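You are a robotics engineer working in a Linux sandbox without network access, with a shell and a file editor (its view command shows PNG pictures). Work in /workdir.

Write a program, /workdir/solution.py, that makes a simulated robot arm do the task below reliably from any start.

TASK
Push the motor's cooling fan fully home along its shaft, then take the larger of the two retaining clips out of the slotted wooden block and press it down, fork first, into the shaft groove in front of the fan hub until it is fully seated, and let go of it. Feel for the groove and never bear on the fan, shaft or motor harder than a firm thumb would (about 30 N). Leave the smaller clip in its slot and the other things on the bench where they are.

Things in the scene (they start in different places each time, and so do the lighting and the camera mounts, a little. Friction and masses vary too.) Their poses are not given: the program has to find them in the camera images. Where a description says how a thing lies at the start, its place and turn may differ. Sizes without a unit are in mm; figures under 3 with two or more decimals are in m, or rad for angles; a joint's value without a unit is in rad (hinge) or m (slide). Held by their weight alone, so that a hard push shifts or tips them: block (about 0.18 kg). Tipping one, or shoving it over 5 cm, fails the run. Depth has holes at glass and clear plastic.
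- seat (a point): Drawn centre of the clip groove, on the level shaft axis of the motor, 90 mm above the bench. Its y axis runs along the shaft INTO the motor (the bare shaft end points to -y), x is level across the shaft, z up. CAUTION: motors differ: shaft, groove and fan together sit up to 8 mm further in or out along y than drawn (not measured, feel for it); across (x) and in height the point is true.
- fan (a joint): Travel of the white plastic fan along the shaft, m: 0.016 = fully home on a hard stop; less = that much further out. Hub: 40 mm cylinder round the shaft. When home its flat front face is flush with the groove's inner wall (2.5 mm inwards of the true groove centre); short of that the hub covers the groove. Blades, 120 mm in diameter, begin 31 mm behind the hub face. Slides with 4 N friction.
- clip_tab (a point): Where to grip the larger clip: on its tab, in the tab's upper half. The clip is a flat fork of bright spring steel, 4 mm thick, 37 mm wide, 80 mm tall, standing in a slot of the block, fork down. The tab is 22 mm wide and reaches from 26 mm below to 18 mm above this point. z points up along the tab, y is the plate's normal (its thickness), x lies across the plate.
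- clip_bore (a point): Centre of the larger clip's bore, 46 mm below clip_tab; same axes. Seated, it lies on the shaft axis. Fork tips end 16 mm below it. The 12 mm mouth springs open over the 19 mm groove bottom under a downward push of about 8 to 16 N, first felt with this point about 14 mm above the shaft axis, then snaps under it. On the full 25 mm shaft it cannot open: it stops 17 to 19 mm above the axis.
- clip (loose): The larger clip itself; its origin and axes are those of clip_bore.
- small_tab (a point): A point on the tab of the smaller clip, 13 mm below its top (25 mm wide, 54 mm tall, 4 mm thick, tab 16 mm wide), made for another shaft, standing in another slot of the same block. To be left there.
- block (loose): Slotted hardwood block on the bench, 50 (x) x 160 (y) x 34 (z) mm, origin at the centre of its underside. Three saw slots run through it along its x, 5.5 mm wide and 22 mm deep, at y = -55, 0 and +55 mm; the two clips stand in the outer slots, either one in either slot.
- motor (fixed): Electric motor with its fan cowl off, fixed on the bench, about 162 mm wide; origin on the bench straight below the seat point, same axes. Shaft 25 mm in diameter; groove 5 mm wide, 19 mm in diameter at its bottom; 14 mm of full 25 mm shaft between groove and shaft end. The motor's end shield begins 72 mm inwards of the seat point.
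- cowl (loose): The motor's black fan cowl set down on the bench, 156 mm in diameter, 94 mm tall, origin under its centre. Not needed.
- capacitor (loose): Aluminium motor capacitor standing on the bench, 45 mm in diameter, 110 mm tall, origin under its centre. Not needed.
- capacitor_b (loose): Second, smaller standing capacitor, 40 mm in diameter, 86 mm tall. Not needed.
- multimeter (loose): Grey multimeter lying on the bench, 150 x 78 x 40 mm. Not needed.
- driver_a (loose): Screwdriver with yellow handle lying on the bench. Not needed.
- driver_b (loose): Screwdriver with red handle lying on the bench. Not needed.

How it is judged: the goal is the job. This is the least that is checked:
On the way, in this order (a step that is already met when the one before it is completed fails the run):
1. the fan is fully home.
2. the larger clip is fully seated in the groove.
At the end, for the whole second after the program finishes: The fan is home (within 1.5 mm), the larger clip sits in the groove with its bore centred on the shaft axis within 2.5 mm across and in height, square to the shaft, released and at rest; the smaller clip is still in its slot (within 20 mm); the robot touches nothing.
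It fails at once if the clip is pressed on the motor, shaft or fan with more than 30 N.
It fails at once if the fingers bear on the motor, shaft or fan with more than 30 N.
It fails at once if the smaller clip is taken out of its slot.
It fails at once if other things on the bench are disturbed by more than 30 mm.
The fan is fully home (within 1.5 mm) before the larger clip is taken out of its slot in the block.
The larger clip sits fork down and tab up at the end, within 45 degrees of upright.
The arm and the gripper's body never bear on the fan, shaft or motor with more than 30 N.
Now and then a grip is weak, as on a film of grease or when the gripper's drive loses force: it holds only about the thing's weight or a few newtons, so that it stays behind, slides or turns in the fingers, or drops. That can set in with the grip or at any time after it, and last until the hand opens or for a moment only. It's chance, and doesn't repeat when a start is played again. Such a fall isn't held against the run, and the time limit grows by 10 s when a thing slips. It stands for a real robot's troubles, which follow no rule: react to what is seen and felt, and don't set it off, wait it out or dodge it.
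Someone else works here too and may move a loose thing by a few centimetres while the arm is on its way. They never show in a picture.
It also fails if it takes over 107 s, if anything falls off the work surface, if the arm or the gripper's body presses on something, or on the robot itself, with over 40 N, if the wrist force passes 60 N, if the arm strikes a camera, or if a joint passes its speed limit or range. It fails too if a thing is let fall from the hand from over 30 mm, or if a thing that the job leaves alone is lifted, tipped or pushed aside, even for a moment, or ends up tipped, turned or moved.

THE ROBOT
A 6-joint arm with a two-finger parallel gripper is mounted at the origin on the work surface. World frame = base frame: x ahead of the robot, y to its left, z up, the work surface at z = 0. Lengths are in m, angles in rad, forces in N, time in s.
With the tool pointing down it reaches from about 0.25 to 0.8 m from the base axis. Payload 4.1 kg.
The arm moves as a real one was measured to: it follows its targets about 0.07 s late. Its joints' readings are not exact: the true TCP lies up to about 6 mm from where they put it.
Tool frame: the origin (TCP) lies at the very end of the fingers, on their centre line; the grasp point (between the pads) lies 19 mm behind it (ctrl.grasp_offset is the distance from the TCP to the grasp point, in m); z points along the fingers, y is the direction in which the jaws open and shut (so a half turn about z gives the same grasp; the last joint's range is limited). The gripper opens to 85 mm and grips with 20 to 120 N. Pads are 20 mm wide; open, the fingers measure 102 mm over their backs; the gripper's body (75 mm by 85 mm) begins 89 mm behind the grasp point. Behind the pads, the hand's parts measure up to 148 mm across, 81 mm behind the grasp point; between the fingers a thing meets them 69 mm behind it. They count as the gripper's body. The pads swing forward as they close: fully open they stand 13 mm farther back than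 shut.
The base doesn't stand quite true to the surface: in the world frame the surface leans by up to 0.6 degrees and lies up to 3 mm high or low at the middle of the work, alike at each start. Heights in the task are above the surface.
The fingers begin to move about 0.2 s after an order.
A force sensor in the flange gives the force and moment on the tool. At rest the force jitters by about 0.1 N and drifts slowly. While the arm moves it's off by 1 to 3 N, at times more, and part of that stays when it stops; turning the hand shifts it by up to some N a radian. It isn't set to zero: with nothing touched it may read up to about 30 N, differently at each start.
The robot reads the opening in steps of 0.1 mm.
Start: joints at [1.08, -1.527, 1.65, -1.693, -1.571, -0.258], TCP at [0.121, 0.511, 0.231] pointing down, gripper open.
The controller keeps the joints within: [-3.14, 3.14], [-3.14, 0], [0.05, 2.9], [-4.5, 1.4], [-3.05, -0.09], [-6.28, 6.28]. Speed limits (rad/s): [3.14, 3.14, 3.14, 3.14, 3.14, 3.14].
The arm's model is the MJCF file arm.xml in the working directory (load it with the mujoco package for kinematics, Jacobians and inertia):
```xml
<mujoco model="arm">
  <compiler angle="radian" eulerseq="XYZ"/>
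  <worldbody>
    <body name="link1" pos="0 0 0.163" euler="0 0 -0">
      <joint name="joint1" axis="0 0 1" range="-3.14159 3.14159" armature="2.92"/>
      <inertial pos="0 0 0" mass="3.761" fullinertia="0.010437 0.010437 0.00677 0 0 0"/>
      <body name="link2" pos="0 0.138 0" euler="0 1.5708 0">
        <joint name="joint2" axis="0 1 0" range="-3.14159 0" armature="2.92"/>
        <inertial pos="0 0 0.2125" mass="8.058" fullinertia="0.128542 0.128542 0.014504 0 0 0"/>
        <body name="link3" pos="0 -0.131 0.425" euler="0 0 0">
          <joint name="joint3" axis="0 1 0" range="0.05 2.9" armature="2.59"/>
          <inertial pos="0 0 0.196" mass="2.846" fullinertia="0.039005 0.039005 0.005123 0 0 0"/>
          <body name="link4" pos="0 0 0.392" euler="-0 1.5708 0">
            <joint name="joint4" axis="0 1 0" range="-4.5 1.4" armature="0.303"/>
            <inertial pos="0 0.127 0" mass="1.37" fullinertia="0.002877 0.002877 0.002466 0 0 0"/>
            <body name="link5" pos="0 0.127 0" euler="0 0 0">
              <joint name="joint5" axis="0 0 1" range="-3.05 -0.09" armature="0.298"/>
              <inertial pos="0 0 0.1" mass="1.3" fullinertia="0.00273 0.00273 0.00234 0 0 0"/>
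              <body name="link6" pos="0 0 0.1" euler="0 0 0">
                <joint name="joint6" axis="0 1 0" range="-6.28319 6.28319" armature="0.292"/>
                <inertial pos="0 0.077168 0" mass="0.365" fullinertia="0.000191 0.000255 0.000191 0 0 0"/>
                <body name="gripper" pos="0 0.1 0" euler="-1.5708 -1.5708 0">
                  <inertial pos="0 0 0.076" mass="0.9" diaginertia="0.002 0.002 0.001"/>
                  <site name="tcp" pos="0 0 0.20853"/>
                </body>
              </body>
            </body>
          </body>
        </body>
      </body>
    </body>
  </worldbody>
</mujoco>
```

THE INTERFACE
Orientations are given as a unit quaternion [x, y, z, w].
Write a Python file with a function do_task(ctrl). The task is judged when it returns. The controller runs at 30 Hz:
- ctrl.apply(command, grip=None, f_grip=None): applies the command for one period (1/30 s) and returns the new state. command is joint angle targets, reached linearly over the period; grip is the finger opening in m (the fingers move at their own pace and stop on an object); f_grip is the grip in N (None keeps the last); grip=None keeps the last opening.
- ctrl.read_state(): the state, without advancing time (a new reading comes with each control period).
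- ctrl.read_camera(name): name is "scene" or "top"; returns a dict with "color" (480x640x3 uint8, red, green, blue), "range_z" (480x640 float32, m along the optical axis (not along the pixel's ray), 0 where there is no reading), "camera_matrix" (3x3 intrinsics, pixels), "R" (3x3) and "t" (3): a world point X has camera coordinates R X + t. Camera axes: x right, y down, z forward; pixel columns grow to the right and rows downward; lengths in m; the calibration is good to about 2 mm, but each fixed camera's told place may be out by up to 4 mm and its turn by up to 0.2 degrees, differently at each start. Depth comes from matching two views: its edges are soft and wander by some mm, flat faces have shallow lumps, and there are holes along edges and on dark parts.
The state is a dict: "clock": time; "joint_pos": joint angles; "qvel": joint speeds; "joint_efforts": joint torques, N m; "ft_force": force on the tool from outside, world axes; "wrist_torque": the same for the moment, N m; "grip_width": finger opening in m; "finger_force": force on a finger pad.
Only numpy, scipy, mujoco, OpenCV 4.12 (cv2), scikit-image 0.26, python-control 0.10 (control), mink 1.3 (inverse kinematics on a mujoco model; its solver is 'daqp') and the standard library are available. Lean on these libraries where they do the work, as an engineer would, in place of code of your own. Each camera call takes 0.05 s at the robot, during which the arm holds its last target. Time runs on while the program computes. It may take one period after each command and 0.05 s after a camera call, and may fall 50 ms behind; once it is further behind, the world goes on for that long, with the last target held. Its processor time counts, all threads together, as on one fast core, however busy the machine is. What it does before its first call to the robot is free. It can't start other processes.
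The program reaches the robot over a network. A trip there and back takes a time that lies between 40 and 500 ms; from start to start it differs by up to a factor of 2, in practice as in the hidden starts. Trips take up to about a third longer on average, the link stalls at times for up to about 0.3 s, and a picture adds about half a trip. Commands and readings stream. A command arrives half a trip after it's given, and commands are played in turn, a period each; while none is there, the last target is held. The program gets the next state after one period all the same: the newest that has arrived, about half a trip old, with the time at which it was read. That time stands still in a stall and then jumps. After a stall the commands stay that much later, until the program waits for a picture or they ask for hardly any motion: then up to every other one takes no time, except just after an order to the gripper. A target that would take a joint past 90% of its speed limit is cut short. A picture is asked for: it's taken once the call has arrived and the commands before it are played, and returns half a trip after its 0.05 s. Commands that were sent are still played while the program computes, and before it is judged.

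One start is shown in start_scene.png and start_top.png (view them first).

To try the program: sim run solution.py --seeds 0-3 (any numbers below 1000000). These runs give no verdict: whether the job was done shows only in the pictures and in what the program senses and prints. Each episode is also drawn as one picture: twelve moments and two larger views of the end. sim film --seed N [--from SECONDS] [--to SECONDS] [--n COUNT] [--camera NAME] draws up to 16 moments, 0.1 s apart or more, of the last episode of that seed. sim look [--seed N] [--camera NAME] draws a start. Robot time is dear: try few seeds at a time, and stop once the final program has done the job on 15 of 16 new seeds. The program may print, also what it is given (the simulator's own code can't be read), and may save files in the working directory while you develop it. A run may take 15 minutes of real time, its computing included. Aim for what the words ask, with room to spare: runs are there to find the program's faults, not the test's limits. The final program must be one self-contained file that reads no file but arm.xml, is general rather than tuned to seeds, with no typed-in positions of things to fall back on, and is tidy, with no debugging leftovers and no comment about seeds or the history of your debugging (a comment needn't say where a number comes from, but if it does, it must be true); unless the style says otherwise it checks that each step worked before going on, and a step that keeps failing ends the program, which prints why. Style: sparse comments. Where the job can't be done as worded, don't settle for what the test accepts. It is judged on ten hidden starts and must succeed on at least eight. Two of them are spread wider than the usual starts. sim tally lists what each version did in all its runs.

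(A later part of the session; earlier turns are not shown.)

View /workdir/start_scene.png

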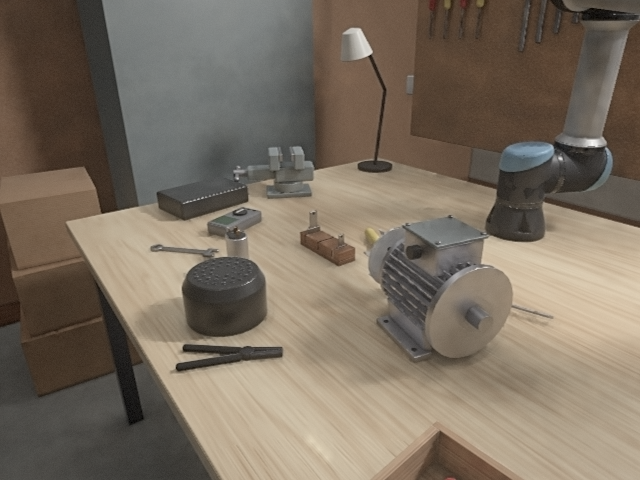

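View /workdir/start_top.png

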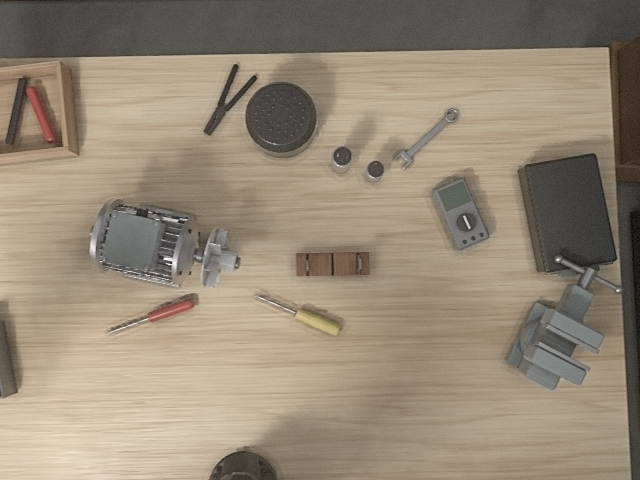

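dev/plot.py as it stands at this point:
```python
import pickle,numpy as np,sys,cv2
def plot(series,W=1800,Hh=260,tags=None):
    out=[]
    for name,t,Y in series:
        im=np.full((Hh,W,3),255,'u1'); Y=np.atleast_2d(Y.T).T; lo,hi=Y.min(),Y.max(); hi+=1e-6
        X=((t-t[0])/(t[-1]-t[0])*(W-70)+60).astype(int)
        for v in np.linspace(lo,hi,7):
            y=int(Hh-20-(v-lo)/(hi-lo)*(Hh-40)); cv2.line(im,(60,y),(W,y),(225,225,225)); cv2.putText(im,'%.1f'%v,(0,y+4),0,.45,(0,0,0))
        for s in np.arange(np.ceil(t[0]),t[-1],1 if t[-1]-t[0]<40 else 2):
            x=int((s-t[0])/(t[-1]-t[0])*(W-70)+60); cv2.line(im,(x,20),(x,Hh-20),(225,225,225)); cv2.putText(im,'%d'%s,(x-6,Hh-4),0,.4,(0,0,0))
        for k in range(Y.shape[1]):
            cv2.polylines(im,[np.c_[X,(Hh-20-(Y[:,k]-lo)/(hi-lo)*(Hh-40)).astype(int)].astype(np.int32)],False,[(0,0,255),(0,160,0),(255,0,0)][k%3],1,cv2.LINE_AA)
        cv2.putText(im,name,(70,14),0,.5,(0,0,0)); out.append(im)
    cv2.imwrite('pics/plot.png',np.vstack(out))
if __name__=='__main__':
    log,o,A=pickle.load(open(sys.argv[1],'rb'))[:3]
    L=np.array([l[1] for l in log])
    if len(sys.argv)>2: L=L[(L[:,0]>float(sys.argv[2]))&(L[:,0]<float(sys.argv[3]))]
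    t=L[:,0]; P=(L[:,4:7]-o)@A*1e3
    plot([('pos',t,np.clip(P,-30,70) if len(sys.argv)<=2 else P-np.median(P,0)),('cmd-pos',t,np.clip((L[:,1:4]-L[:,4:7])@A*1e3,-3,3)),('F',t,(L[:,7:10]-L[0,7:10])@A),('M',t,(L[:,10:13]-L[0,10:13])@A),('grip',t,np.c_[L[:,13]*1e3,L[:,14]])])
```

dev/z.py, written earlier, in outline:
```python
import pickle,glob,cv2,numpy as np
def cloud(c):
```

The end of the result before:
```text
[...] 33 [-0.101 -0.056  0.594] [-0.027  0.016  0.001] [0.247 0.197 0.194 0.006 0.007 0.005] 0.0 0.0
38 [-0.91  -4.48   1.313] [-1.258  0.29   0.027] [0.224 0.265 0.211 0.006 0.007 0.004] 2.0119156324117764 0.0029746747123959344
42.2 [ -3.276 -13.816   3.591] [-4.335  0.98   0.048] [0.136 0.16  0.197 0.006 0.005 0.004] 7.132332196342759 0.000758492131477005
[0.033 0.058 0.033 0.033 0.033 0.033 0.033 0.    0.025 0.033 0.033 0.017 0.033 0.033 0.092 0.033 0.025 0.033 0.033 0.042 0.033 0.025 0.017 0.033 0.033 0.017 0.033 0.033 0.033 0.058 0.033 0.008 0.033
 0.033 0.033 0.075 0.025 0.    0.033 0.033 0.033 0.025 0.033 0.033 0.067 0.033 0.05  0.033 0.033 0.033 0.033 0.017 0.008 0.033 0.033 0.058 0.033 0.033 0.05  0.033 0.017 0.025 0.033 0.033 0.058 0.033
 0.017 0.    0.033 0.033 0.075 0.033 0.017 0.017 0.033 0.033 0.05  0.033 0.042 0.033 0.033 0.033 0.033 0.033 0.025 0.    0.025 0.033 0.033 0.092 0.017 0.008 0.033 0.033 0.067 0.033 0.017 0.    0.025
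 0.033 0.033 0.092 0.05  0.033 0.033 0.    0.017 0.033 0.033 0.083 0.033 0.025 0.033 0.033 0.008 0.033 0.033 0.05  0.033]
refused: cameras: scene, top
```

```bash
cd /workdir; cat > dev/arm.py <<'E'
import mink, mujoco
DT = 1 / 30
WRIST_ARM = 0.3085


def hand(frame, yaw=0.0):
    """Tool axes pointing down in a frame, the jaws along its y axis turned by yaw."""
    return frame.axes @ yaw_matrix(yaw) @ np.diag([-1.0, 1, -1])


class Arm:
    def __init__(self, ctrl):
        model = mujoco.MjModel.from_xml_path("arm.xml")
        self.ctrl = ctrl
        self.goal, self.seen = mink.Configuration(model), mink.Configuration(model)
        self.task = mink.FrameTask("tcp", "site", position_cost=1.0, orientation_cost=1.0)
        self.log=[]; self.tag=''
        self.take(ctrl.read_state())
        self.goal.update(self.state["joint_pos"])
        self.pos, self.rot = self.at.copy(), self.seen.data.site_xmat[0].reshape(3, 3).copy()

    def take(self, state):
        self.state = state
        self.seen.update(state["joint_pos"])
        self.at = self.seen.data.site_xpos[0].copy()

    def step(self, pos=None, rot=None, grip=None, f_grip=None):
        if pos is not None:
            self.pos = np.array(pos)
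        if rot is not None:
            self.rot = rot
        self.task.set_target(mink.SE3.from_rotation_and_translation(mink.SO3.from_matrix(self.rot), self.pos))
        for _ in range(2):
            self.goal.integrate_inplace(mink.solve_ik(self.goal, [self.task], 1.0, "daqp", damping=1e-9), 1.0)
        self.take(self.ctrl.apply(self.goal.q, grip=grip, f_grip=f_grip))
        s=self.state
        self.log.append((self.tag,np.r_[s['clock'],self.pos,self.at,s['ft_force'],s['wrist_torque'],s['grip_width'],s['finger_force'],s['qvel'],s['joint_efforts'],s['joint_pos'],self.goal.q]))

    def wait(self, seconds, **grip):
        for _ in range(round(seconds / DT)):
            self.step(**grip); grip={}

    def move(self, pos, rot=None, speed=0.35):
        start, turn = self.pos, Rotation.from_matrix((self.rot if rot is None else rot) @ self.rot.T).as_rotvec()
        first = self.rot
        length = np.linalg.norm(pos - start)
        n = int(max(length / speed, np.linalg.norm(turn) / 1.2, np.sqrt(length / 0.25), 0.15) / DT) + 1
        for u in np.arange(1, n + 1) / n:
            s = u ** 3 * (10 - 15 * u + 6 * u * u)
            self.step(start + s * (pos - start), Rotation.from_rotvec(s * turn).as_matrix() @ first)
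    def near(self, rot):
        other = rot @ np.diag([-1.0, -1, 1])
        return max(rot, other, key=lambda r: np.trace(r @ self.rot.T))
E
cat > dev/e2_main.py <<'E'
import pickle,os
def do_task(ctrl):
    a=Arm(ctrl); pics=[]
    v=View([ctrl.read_camera('top') for _ in range(2)])
    hub=find_hub(v,find_motor(v))
    W=lambda f:Frame(v.bench.out(f.origin),v.bench.axes@f.axes)
    H=W(hub)
    def creep(d,dist,speed,thr,hold=.6):
        a.wait(.7); f0=a.state['ft_force'].copy(); p0=a.pos; d=H.axes@d; c=None
        for s in np.arange(0,dist,speed*DT):
            a.step(p0+s*d); F=-(a.state['ft_force']-f0)@d
            if F>thr: break
        c=H.into(a.at); a.wait(hold)
        print(a.tag,np.round(c*1e3,2),np.round(H.into(a.at)*1e3,2),np.round(H.into(a.pos)*1e3,2),np.round((a.state['ft_force']-f0)@H.axes,1))
        a.tag=''
        return c
    R=a.near(hand(H,np.pi/2))
    a.step(grip=0.066,f_grip=40)
    a.move(a.pos+[0,0,.04])
    a.move(H.out([0,0,.17]),R); a.move(H.out([0,0.006,-.012]))
    a.tag='x+'; x=creep([1,0,0],.03,.004,2)[0]-.013
    a.move(H.out([x,.006,-.012]));a.move(H.out([x,.006,.031]));a.wait(.6,grip=0)
    a.tag='z'; z=creep([0,0,-1],.025,.003,2)[2]-.02
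    a.move(H.out([x,.006,z+.025]));a.move(H.out([x,-.02,z+.025]));a.move(H.out([x,-.02,z+.0145]))
    a.tag='y'; y=creep([0,1,0],.04,.004,8)[1]+.010
    a.move(a.pos-H.axes@[0,.01,0]);a.move(a.pos+[0,0,.1]);a.step(grip=.028)
    b=find_block(v); tab=find_tab(v,b); print('tab',tab); B=W(b); B.origin+=H.axes@[x,0,z]
    Rb=a.near(hand(B))
    a.move(B.out([tab[0],.055,.2]),Rb);a.move(B.out([tab[0],.055,.105]))
    pics.append([ctrl.read_camera(n) for n in('top','scene')])
    a.tag='grasp'
    a.move(B.out([tab[0],.055,.057]),speed=.04);a.wait(.3); a.wait(1.2,grip=0,f_grip=80); print(a.state['grip_width'],a.state['finger_force'])
    a.move(a.pos+B.axes[:,2]*.03,speed=.03);a.move(B.out([tab[0],.055,.25]));a.tag=''
    Rc=a.near(hand(H))
    a.move(np.array([.62,.3,.36]),hand(Frame([0,0,0],np.eye(3)),-.9) if np.trace(hand(Frame([0,0,0],np.eye(3)),-.9)@Rc.T)>1 else a.near(hand(Frame([0,0,0],np.eye(3)),-.9))); a.wait(.5)
    pics.append([ctrl.read_camera('scene') for _ in range(2)]+[a.pos,a.rot])
    Rc=a.near(hand(H))
    a.move(H.out([x,y-.008,z+.16]),Rc); a.wait(.5)
    pics.append([ctrl.read_camera('scene') for _ in range(2)]+[a.pos,a.rot])
    T=.029
    a.move(H.out([x,y-.008,z+T+.028]))
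    a.tag='full'; c=creep([0,0,-1],.02,.002,5)
    a.move(a.pos+[0,0,.005])
    a.tag='face'; c=creep([0,1,0],.012,.002,2)
    a.move(H.out([x,c[1]-.0007,c[2]]))
    a.tag='press'; c=creep([0,0,-1],.028,.002,19)
    a.move(a.pos+[0,0,.001]);a.wait(1.2,grip=.02);a.move(a.pos+[0,0,.06],speed=.05);a.move(a.pos+[0,.2,.1]);a.wait(1)
    pics.append([ctrl.read_camera(n) for n in('top','scene')])
    H.origin=H.out([x,y-.0025,z])
    pickle.dump((a.log,H.origin,H.axes,pics),open('/workdir/data/log.pkl','wb'))
E
cat dev/vis.py dev/arm.py dev/e2_main.py > dev/e2.py; sim run dev/e2.py --seeds 2-2; python dev/plot.py data/log.pkl
```

View /workdir/pics/plot.png

```text
seed 2: ran (71.43 s)
  peaks (forces smoothed over 0.04 s; joint_speed as a share of its limit): {'wrist_N': 22.84, 'joint_speed': 0.9}
  printed:
    hub [  -1.  -180.5    1.5]
    x+ [ 10.95   5.99 -12.02] [ 11.49   6.   -12.18] [ 12.4   6.  -12. ] [-12.5  -0.3   7.3]
    z [-2.03  5.98 19.13] [-1.79  5.96 18.84] [-2.05  6.   17.9 ] [-8.2  2.3 19.6]
    y [-2.08  2.83 13.67] [-2.09  3.25 13.73] [-2.05  5.47 13.63] [ -1.2 -19.4  -2.8]
    block [ 403.9 -411.3  -22.4] -0.85 0.7 8.482803 0.77335805
    tab [0.0025 0.058 ]
    0.001498 59.298160672187805
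    full [-2.23  4.79 49.18] [-2.25  4.79 48.57] [-2.05  4.83 48.47] [-3.7  0.1  6.1]
    face [-2.08 10.78 53.44] [-2.05 11.13 53.46] [-2.04 11.54 53.47] [ 0.3 -3.4 -0.4]
    press [-1.9 10.  27.1] [-1.57  9.97 26.9 ] [-2.05 10.08 25.7 ] [-7.1  1.4 22.4]
seed 2 drawn, picture: /workdir/pics/film_15_2.png
1 run
```

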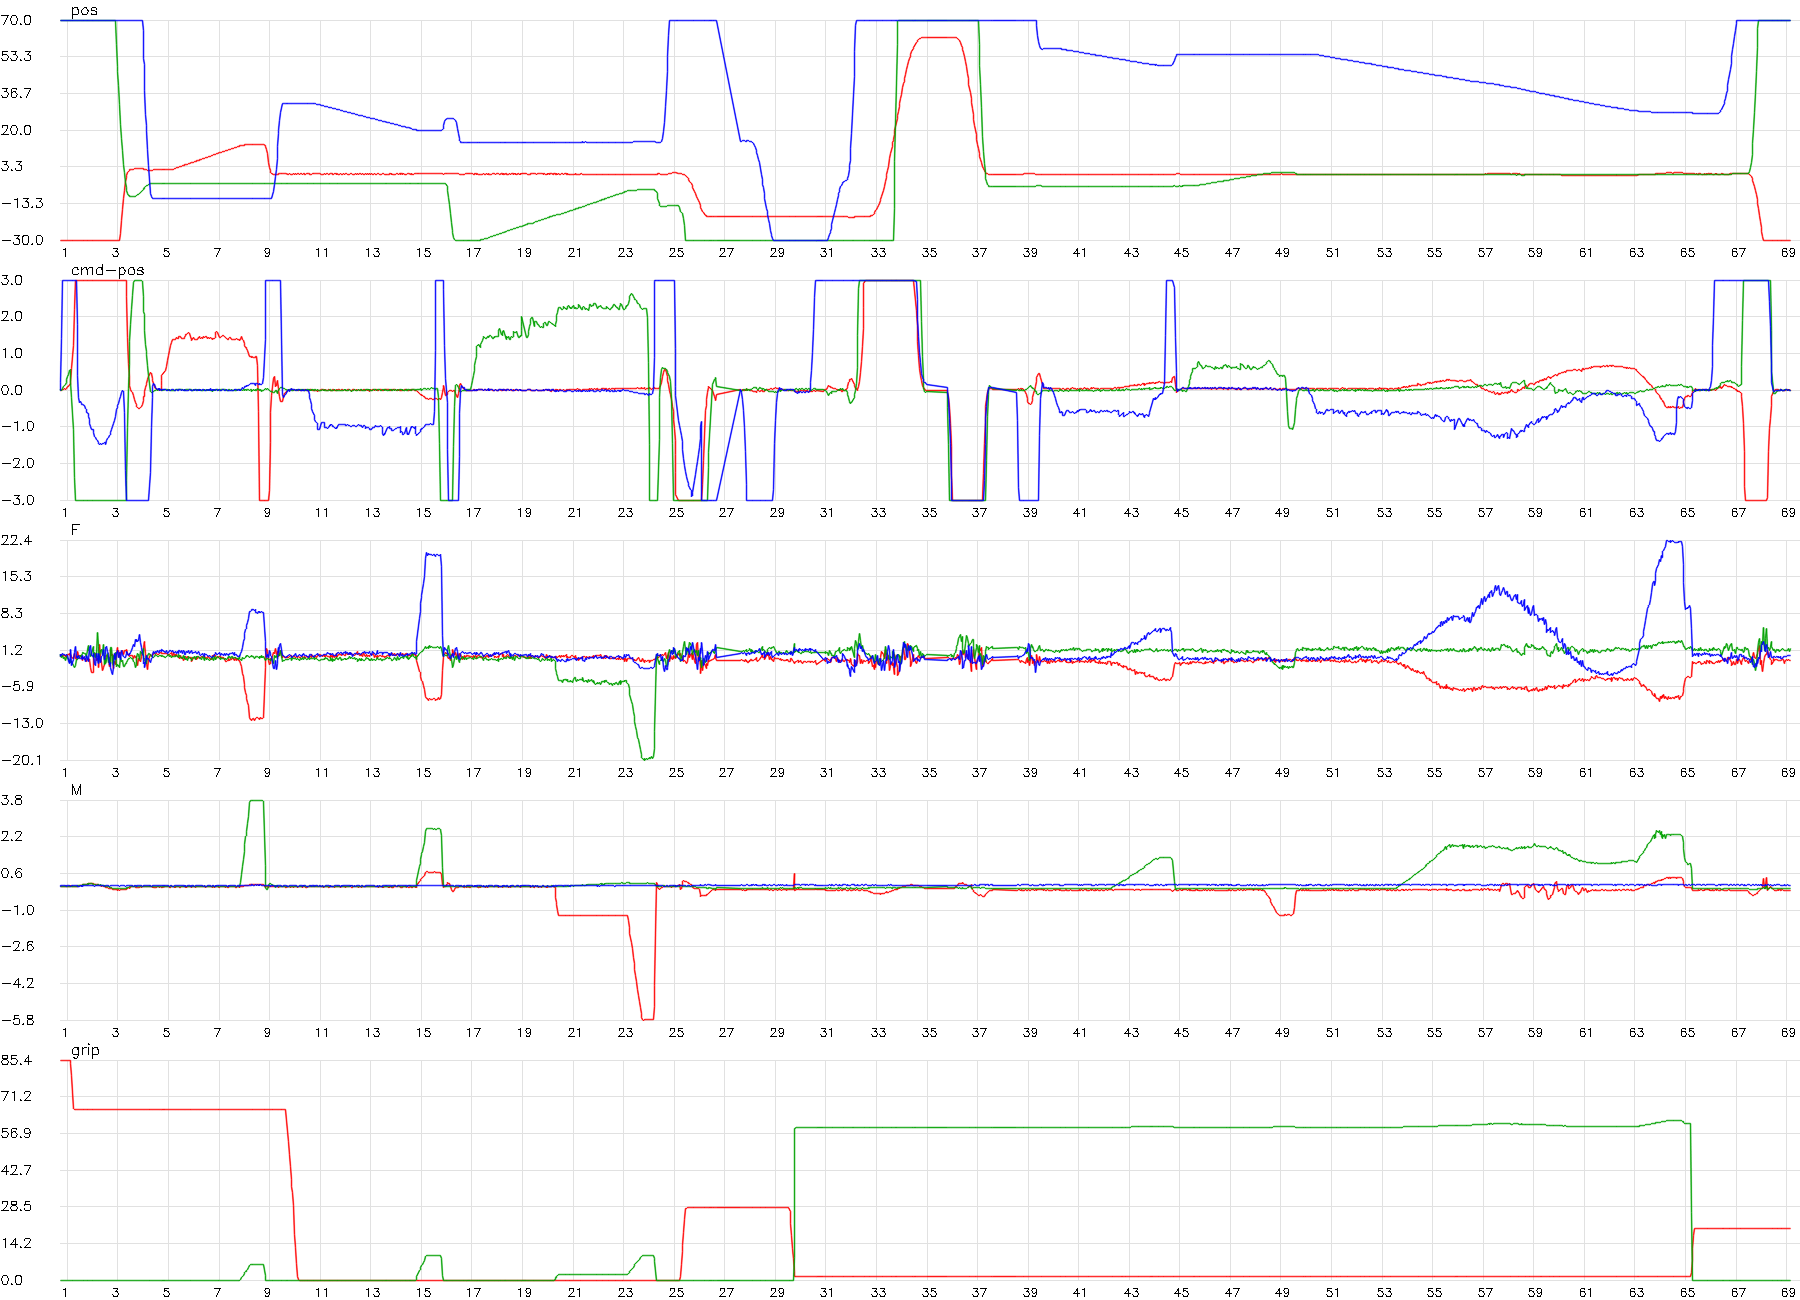

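```bash
cd /workdir; cp data/log.pkl data/log_e2.pkl; python - <<'E'
import pickle,numpy as np,cv2,sys
sys.path.insert(0,'dev')
from z import cloud,col
np.set_printoptions(precision=3,suppress=True,linewidth=200)
log,o,A,pics=pickle.load(open('data/log.pkl','rb'))
L=np.array([l[1] for l in log])
print(abs(L[:,15:21]).max(0), L[abs(L[:,15:21]).argmax(0),0])
import mujoco
m=mujoco.MjModel.from_xml_path('arm.xml');d=mujoco.MjData(m)
for t,t0 in ((8.55,7),(15.5,13),(23.95,19),(64.6,52)):
    k=abs(L[:,0]-t)<.15;k0=abs(L[:,0]-t0)<.3
    d.qpos=L[k,27:33].mean(0);mujoco.mj_forward(m,d);J=np.zeros((3,6));mujoco.mj_jacSite(m,d,J,None,0)
    F=L[k,7:10].mean(0)-L[k0,7:10].mean(0); dq=(L[k,27:33]-L[k,33:39]).mean(0)
    print(J.T@F,dq*1e3,J.T@F/dq)
def crop(c,p,r=45,s=5):
    x=c['camera_matrix']@(c['R']@p+c['t']);u,v=(x[:2]/x[2]).astype(int);sl=np.s_[max(v-r,0):max(v-r,0)+2*r,u-r:u+r]
    z=c['range_z'][sl].copy();z[z==0]=np.nan
    return np.vstack([cv2.resize(i,None,fx=s,fy=s,interpolation=cv2.INTER_NEAREST) for i in (c['color'][sl][:,:,::-1],col(z,x[2]-.1,x[2]+.3))])
r=np.hstack([crop(pics[1][0],pics[1][2]),crop(pics[2][0],pics[2][2]),crop(pics[3][0],o),crop(pics[3][1],o)])
t=np.hstack([pics[0][0]['color'],pics[0][1]['color'],pics[2][0]['color'][:,:520]])[:,:,::-1]
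cv2.imwrite('pics/z.png',np.vstack([t,r]))
E
```

View /workdir/pics/z.png

```text
[1.873 0.893 1.474 1.031 0.058 2.813] [ 2.458 36.592 36.592  3.958 24.3   25.917]
[ 0.059 -2.993  2.14   2.694 -0.941 -0.   ] [  3.046  11.353 -12.708   3.539  -0.825   3.031] [  19.414 -263.622 -168.399  761.023 1140.64    -0.   ]
[ 1.021 -8.356 -4.444  0.804 -0.068 -0.   ] [ 0.162  0.889  2.757 -5.22  -0.105  0.027] [ 6309.381 -9401.149 -1611.882  -154.026   644.228    -0.065]
[-9.512  0.978 -1.159 -1.257 -5.874  0.   ] [ 3.12   0.041 -0.076 -1.065 -4.631  4.613] [-3049.052 23883.004 15318.223  1180.551  1268.191     0.003]
[  0.506 -10.008  -6.905  -0.077  -0.239  -0.   ] [ 0.108 -1.121 -0.285 -1.033 -0.147  0.001] [ 4667.709  8924.457 24187.828    74.829  1628.931    -8.396]
```

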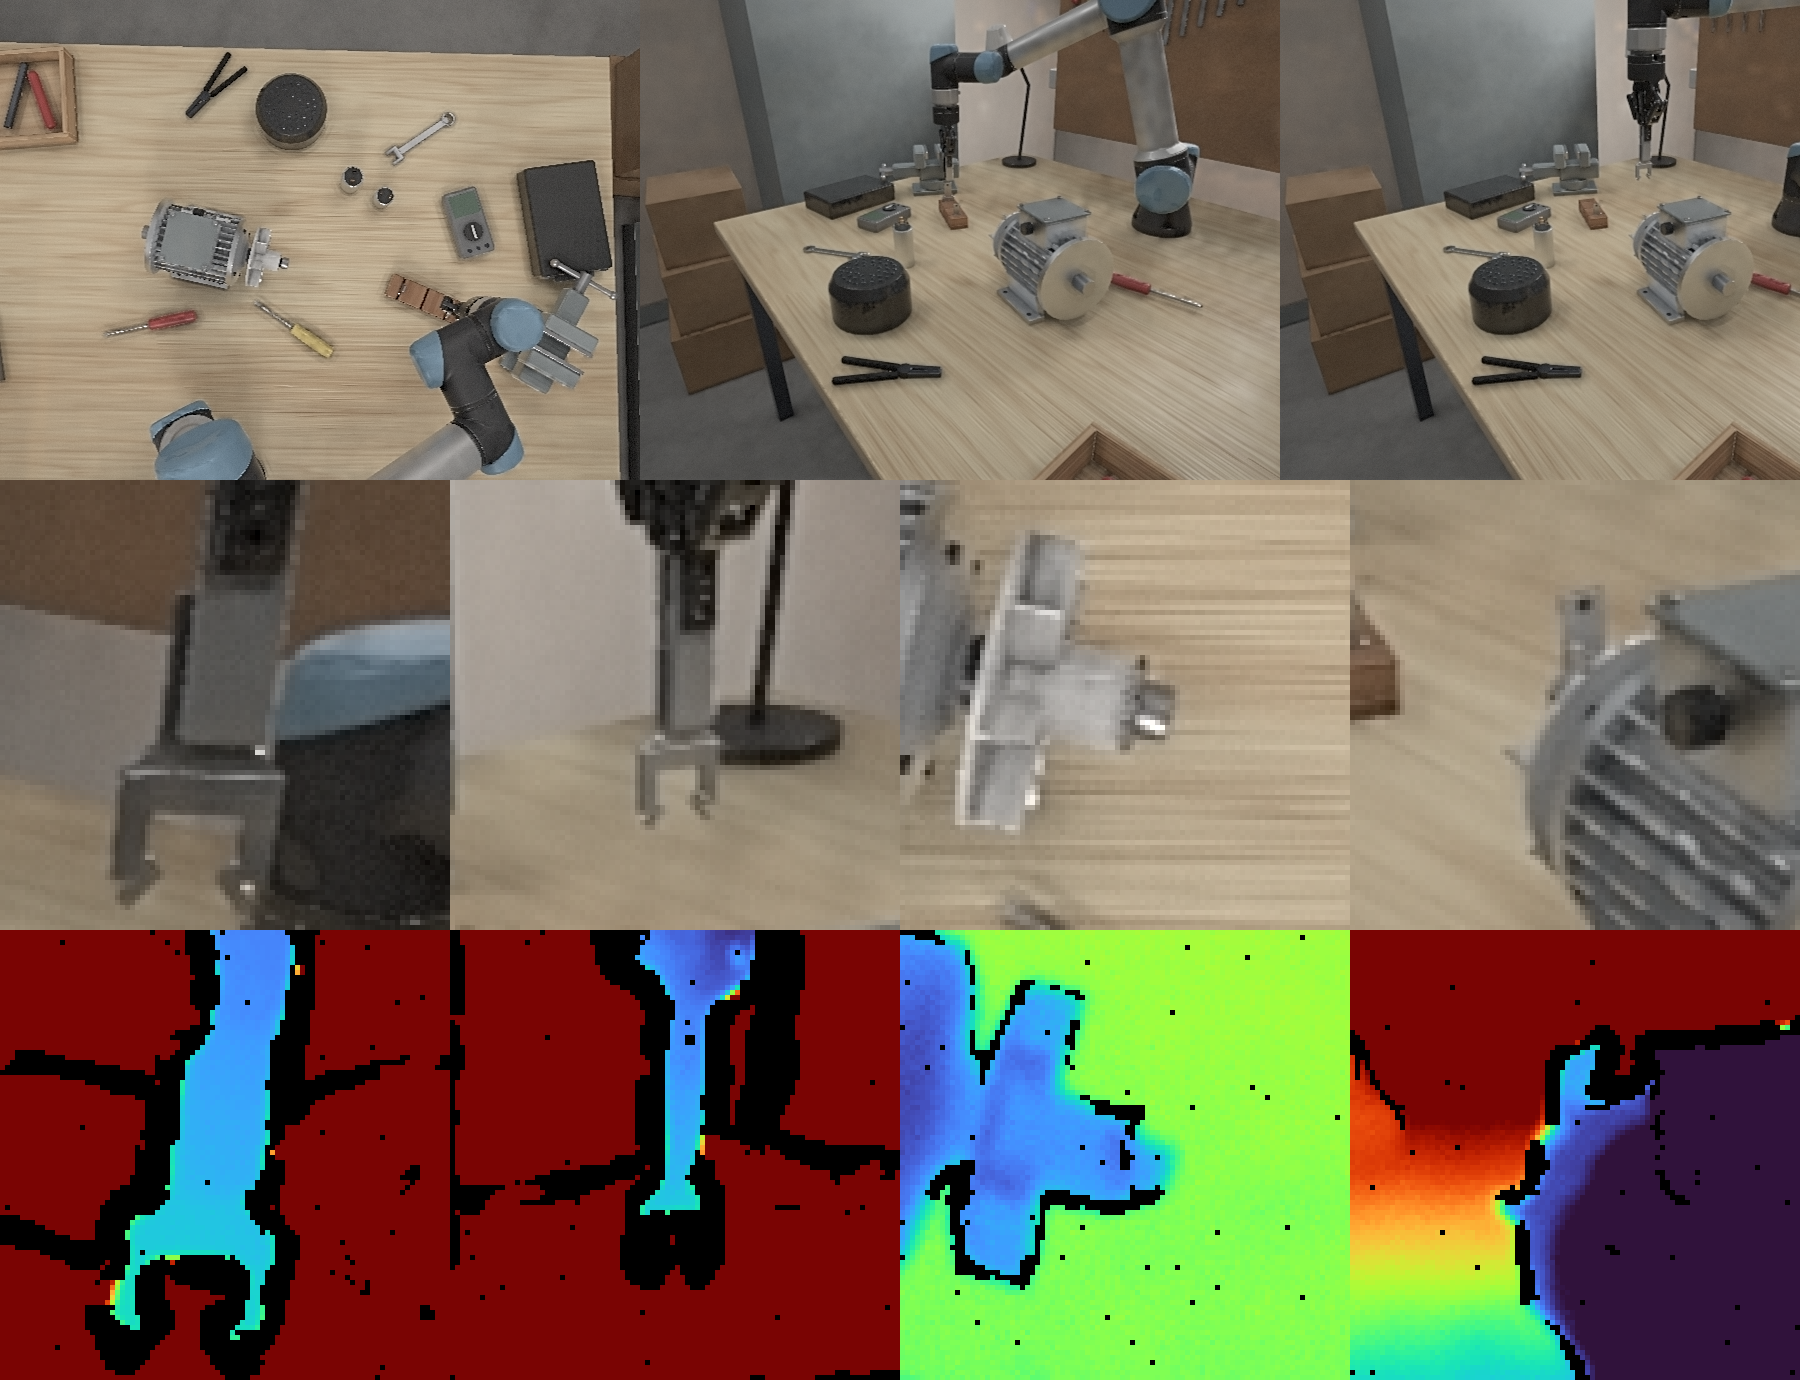

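```bash
cd /workdir; python - <<'E'
import pickle,numpy as np,cv2,sys,mujoco
np.set_printoptions(precision=3,suppress=True,linewidth=200)
log,o,A,pics=pickle.load(open('data/log.pkl','rb'))
L=np.array([l[1] for l in log]); T=[l[0] for l in log]
m=mujoco.MjModel.from_xml_path('arm.xml');d=mujoco.MjData(m)
X=[];Y=[]
for tag in ('x+','z','y','full','face','press'):
    i=[k for k,t in enumerate(T) if t==tag]; k=i[-3:];k0=i[17:21]
    d.qpos=L[k,27:33].mean(0);mujoco.mj_forward(m,d);J=np.zeros((6,6));mujoco.mj_jacSite(m,d,J[:3],J[3:],0)
    F=L[k,7:10].mean(0)-L[k0,7:10].mean(0); dq=(L[k,27:33]-L[k,33:39]).mean(0)
    tau=-(L[k,21:27].mean(0)-L[k0,21:27].mean(0))
    print(tag,J[:3].T@F,dq*1e3); X.append(dq);Y.append(J[:3].T@F)
X=np.array(X);Y=np.array(Y);K=(Y*Y).sum(0)/(X*Y).sum(0);print(K)
C=J[:3]@np.diag(1/np.r_[K[:5],1e3])@J[:3].T; print(1e-3/np.diag(A.T@C@A),np.diag(np.linalg.inv(A.T@C@A))*1e-3)
# force-displacement
for tag,ax in (('x+',0),('z',2),('y',1),('full',2),('face',1),('press',2)):
    i=np.array([k for k,t in enumerate(T) if t==tag]); k0=i[17:21]
    P=(L[i,4:7]-o)@A*1e3;F=(L[i,7:10]-L[k0,7:10].mean(0))@A;M=(L[i,10:13]-L[k0,10:13].mean(0))@A
    s=np.where(np.linalg.norm(F,axis=1)>1.5)[0]; s=s[s>22][0]
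    if tag=='y': s=len(i)-32
    print(tag)
    for j in (range(s-6,min(s+12,len(i)),2) if tag!='press' else range(s-10,len(i),8)): print('  ',P[j],F[j],np.array([-M[j,1],M[j,0]])/.3085, round(L[i[j],14],2))
E
```

```text
x+ [-0.176 -2.621  2.765  2.963 -1.152  0.   ] [ 0.001 -0.478  0.364  2.326 -0.817 -0.019]
z [ 0.915 -8.627 -4.884  0.624 -0.099 -0.   ] [ 0.123 -1.371 -0.778  0.561 -0.13  -0.012]
y [-9.408  1.117 -0.941 -1.169 -5.822  0.   ] [-1.494  0.182 -0.175 -1.084 -4.65  -0.014]
full [-0.024 -2.553 -1.111  0.494 -0.313 -0.   ] [-0.018 -0.307 -0.069  0.722 -0.334  0.01 ]
face [-1.586  0.108 -0.482 -0.401 -0.929  0.   ] [-0.253  0.058  0.008 -0.185 -0.879 -0.001]
press [  0.551 -10.101  -6.888  -0.021  -0.232  -0.   ] [ 0.118 -1.589 -1.053  0.213 -0.146 -0.006]
[6300.212 6344.712 6609.86  1224.304 1250.813   -1.451]
[ 9.219  8.63  13.477] [16.138  8.955 24.253]
x+
   [  4.254  -4.352 -11.117] [-0.661 -0.716 -0.458] [0.023 0.018] 0.0
   [  4.503  -4.335 -11.126] [-0.7   -0.895 -0.356] [-0.002  0.037] 0.0
   [  4.778  -4.335 -11.134] [-0.76  -0.427 -0.487] [0.002 0.048] 0.0
   [  5.222  -4.318 -11.108] [-1.564 -0.874  0.013] [0.008 0.   ] 0.0
   [  5.418  -4.316 -11.15 ] [-1.08  -0.404 -0.275] [0.007 0.01 ] 0.0
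   [  5.737  -4.345 -11.135] [-0.996 -0.754 -0.151] [-0.012  0.002] 0.0
   [  5.998  -4.325 -11.133] [-0.739 -0.276 -0.509] [-0.035  0.041] 0.0
   [  6.211  -4.33  -11.126] [-0.891 -0.135 -0.191] [0.019 0.019] 0.0
   [  6.473  -4.33  -11.123] [-0.879 -0.462 -0.65 ] [0.022 0.039] 0.0
z
   [-0.008 -4.342 20.38 ] [0.569 0.398 0.316] [-0.004 -0.004] 0.0
   [ 0.    -4.329 20.169] [0.412 0.105 0.171] [-0.03  -0.021] 0.0
   [ 0.002 -4.326 20.164] [0.45  0.272 0.251] [-0.002 -0.002] 0.0
   [ 0.017 -4.348 20.   ] [-0.652  0.236  2.78 ] [-0.828  0.266] 1.33
   [ 0.111 -4.36  19.893] [-3.011  1.203  8.472] [-3.241  0.875] 4.08
   [ 0.139 -4.33  19.833] [-4.414  1.263 11.192] [-4.484  1.195] 5.54
   [ 0.144 -4.34  19.805] [-4.74   1.366 12.699] [-4.928  1.291] 6.09
   [ 0.184 -4.368 19.759] [-6.309  1.974 15.254] [-6.191  1.669] 7.56
   [ 0.243 -4.343 19.699] [-7.994  1.973 19.787] [-8.162  2.106] 9.68
y
   [-0.034 -9.715 14.52 ] [-0.414 -4.808 -0.94 ] [-0.414 -4.02 ] 2.02
   [-0.047 -9.368 14.521] [-0.552 -5.009 -0.491] [-0.45  -4.057] 2.02
   [-0.028 -9.057 14.53 ] [-0.163 -4.456 -0.801] [-0.443 -4.019] 2.02
   [-0.035 -8.922 14.53 ] [-0.744 -4.393 -0.633] [-0.463 -4.064] 2.02
   [-0.046 -8.668 14.506] [-0.59  -4.581 -0.814] [-0.514 -4.041] 2.02
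   [-0.037 -8.268 14.504] [-0.619 -4.23  -0.18 ] [-0.491 -4.054] 2.02
   [-0.04  -8.021 14.509] [-0.588 -4.306 -0.773] [-0.504 -4.059] 2.02
   [-0.044 -7.81  14.503] [-1.06  -4.636 -0.113] [-0.521 -4.036] 2.02
   [-0.035 -7.609 14.505] [-0.54  -4.99  -0.229] [-0.555 -4.706] 2.38
full
   [-0.032 -5.488 52.983] [0.048 0.147 0.645] [0.011 0.031] 59.26
   [-0.042 -5.491 52.872] [-0.683  0.281  1.263] [-0.094  0.035] 59.26
   [-0.039 -5.488 52.689] [-0.23  -0.029  1.034] [-0.25   0.007] 59.26
   [-0.056 -5.478 52.552] [-0.157  0.067  1.623] [-0.424  0.032] 59.27
   [-0.038 -5.5   52.447] [-0.24   0.139  1.512] [-0.566  0.04 ] 59.28
   [-0.06  -5.495 52.291] [-0.736 -0.205  1.745] [-0.674  0.048] 59.29
   [-0.07  -5.502 52.277] [-0.541 -0.069  1.982] [-0.719  0.048] 59.29
   [-0.051 -5.487 52.184] [-0.522 -0.061  1.779] [-0.822  0.047] 59.3
   [-0.077 -5.503 51.939] [-1.176  0.007  1.998] [-1.124  0.041] 59.32
face
   [-0.016  0.018 54.29 ] [ 0.465 -0.14  -0.088] [-0.035 -0.04 ] 59.35
   [-0.022  0.125 54.275] [ 0.482 -0.908  0.299] [-0.016 -0.387] 59.28
   [-0.042  0.202 54.284] [ 0.74  -0.839 -0.38 ] [-0.018 -0.636] 59.27
   [-0.015  0.284 54.315] [ 0.99  -1.156  0.102] [-0.058 -0.96 ] 59.28
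   [-0.035  0.45  54.302] [ 0.631 -1.948 -0.452] [-0.05  -1.691] 59.32
   [-0.007  0.526 54.325] [ 0.49  -2.517 -0.182] [-0.081 -2.141] 59.36
   [-0.039  0.634 54.288] [ 0.263 -2.795  0.092] [-0.062 -2.593] 59.42
   [-0.035  0.687 54.307] [ 0.072 -2.877 -0.256] [-0.053 -2.914] 59.46
   [-0.008  0.778 54.336] [ 0.383 -3.218 -0.241] [-0.101 -3.334] 59.54
press
   [-0.051 -0.254 47.811] [-0.524  0.118 -0.255] [-0.206  0.028] 59.33
   [-0.069 -0.24  47.322] [-1.031  0.008  0.807] [-0.811  0.023] 59.39
   [-0.1   -0.26  46.823] [-1.388 -0.263  1.975] [-1.471  0.039] 59.45
   [-0.171 -0.258 46.214] [-1.881 -0.184  2.874] [-2.323  0.037] 59.53
   [-0.154 -0.279 45.75 ] [-2.837 -0.43   3.782] [-3.125  0.051] 59.61
   [-0.191 -0.289 45.324] [-3.601 -0.446  4.697] [-3.869  0.012] 59.67
   [-0.221 -0.297 44.771] [-4.412 -0.311  6.303] [-4.907  0.046] 59.8
   [-0.253 -0.304 44.259] [-5.368 -0.132  7.143] [-5.905  0.025] 59.87
   [-0.269 -0.322 43.781] [-5.357 -0.296  7.925] [-6.08   0.036] 60.0
   [-0.244 -0.343 43.211] [-5.556 -0.455  8.001] [-5.98   0.098] 60.06
   [-0.24  -0.332 42.834] [-5.962 -0.457  7.287] [-5.917  0.017] 60.08
   [-0.244 -0.321 42.187] [-5.356 -0.413  7.599] [-5.903  0.011] 60.14
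   [-0.109 -0.347 41.847] [-5.066  0.017 10.077] [-5.939  0.153] 60.34
   [ 0.014 -0.388 41.451] [-4.846 -0.155 10.933] [-5.665  0.042] 60.44
   [ 0.074 -0.379 41.033] [-5.242  0.196 11.794] [-6.048  0.025] 60.53
   [ 0.135 -0.411 40.554] [-5.175 -0.278 12.897] [-5.962  0.112] 60.63
   [ 0.064 -0.334 39.892] [-5.034  0.407 12.26 ] [-5.632  0.918] 60.58
   [ 0.04  -0.445 39.273] [-4.943 -0.61  11.066] [-5.363 -0.561] 60.53
   [ 0.002 -0.395 38.798] [-5.092 -0.647 10.449] [-5.792 -0.422] 60.45
   [-0.128 -0.304 38.047] [-5.034  0.957  9.919] [-5.754  0.7  ] 60.4
   [-0.171 -0.275 37.475] [-5.695  0.709  9.555] [-5.936  0.837] 60.39
   [-0.211 -0.347 36.93 ] [-5.719 -0.218  6.955] [-6.012 -0.22 ] 60.21
   [-0.295 -0.309 36.233] [-5.176 -0.363  6.423] [-5.799 -0.192] 60.13
   [-0.369 -0.36  35.646] [-5.199 -0.895  5.254] [-5.722 -0.588] 60.08
   [-0.44  -0.268 35.016] [-4.765 -0.56   3.188] [-5.383 -0.134] 59.89
   [-0.537 -0.247 34.287] [-4.727 -0.236  0.581] [-4.767  0.33 ] 59.65
   [-0.567 -0.138 33.576] [-3.805  0.314  0.265] [-4.23   0.371] 59.58
   [-0.557 -0.225 33.103] [-3.57  -0.525 -0.827] [-3.937 -0.352] 59.55
   [-0.585 -0.147 32.493] [-3.836 -0.589 -2.173] [-3.731 -0.077] 59.43
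   [-0.639 -0.158 31.862] [-3.35  -0.653 -2.461] [-3.614 -0.002] 59.43
   [-0.631 -0.157 31.34 ] [-3.272 -0.689 -3.05 ] [-3.585 -0.044] 59.4
   [-0.662 -0.161 30.718] [-3.437  0.136 -2.713] [-3.593  0.012] 59.41
   [-0.657 -0.149 30.271] [-3.157 -0.316 -2.989] [-3.628 -0.013] 59.41
   [-0.636 -0.164 29.731] [-3.313 -0.086 -2.581] [-3.731 -0.   ] 59.44
   [-0.612 -0.175 29.265] [-3.685 -0.403 -1.708] [-3.868  0.094] 59.47
   [-0.575 -0.179 28.81 ] [-3.466 -0.15  -1.064] [-3.891  0.011] 59.49
   [-0.417 -0.223 28.493] [-4.415  0.064  3.601] [-4.627  0.374] 59.84
   [-0.217 -0.255 28.268] [-5.768  0.14   9.543] [-6.29   0.775] 60.37
   [-0.034 -0.303 28.1  ] [-6.861  0.557 14.7  ] [-7.667  1.109] 60.81
   [ 0.227 -0.351 27.918] [-7.298  1.271 19.673] [-7.988  1.52 ] 61.39
   [ 0.47  -0.372 27.767] [-7.405  1.304 22.614] [-7.671  1.77 ] 61.78
   [ 0.483 -0.36  27.769] [-7.243  1.45  22.203] [-7.606  1.715] 61.77
```

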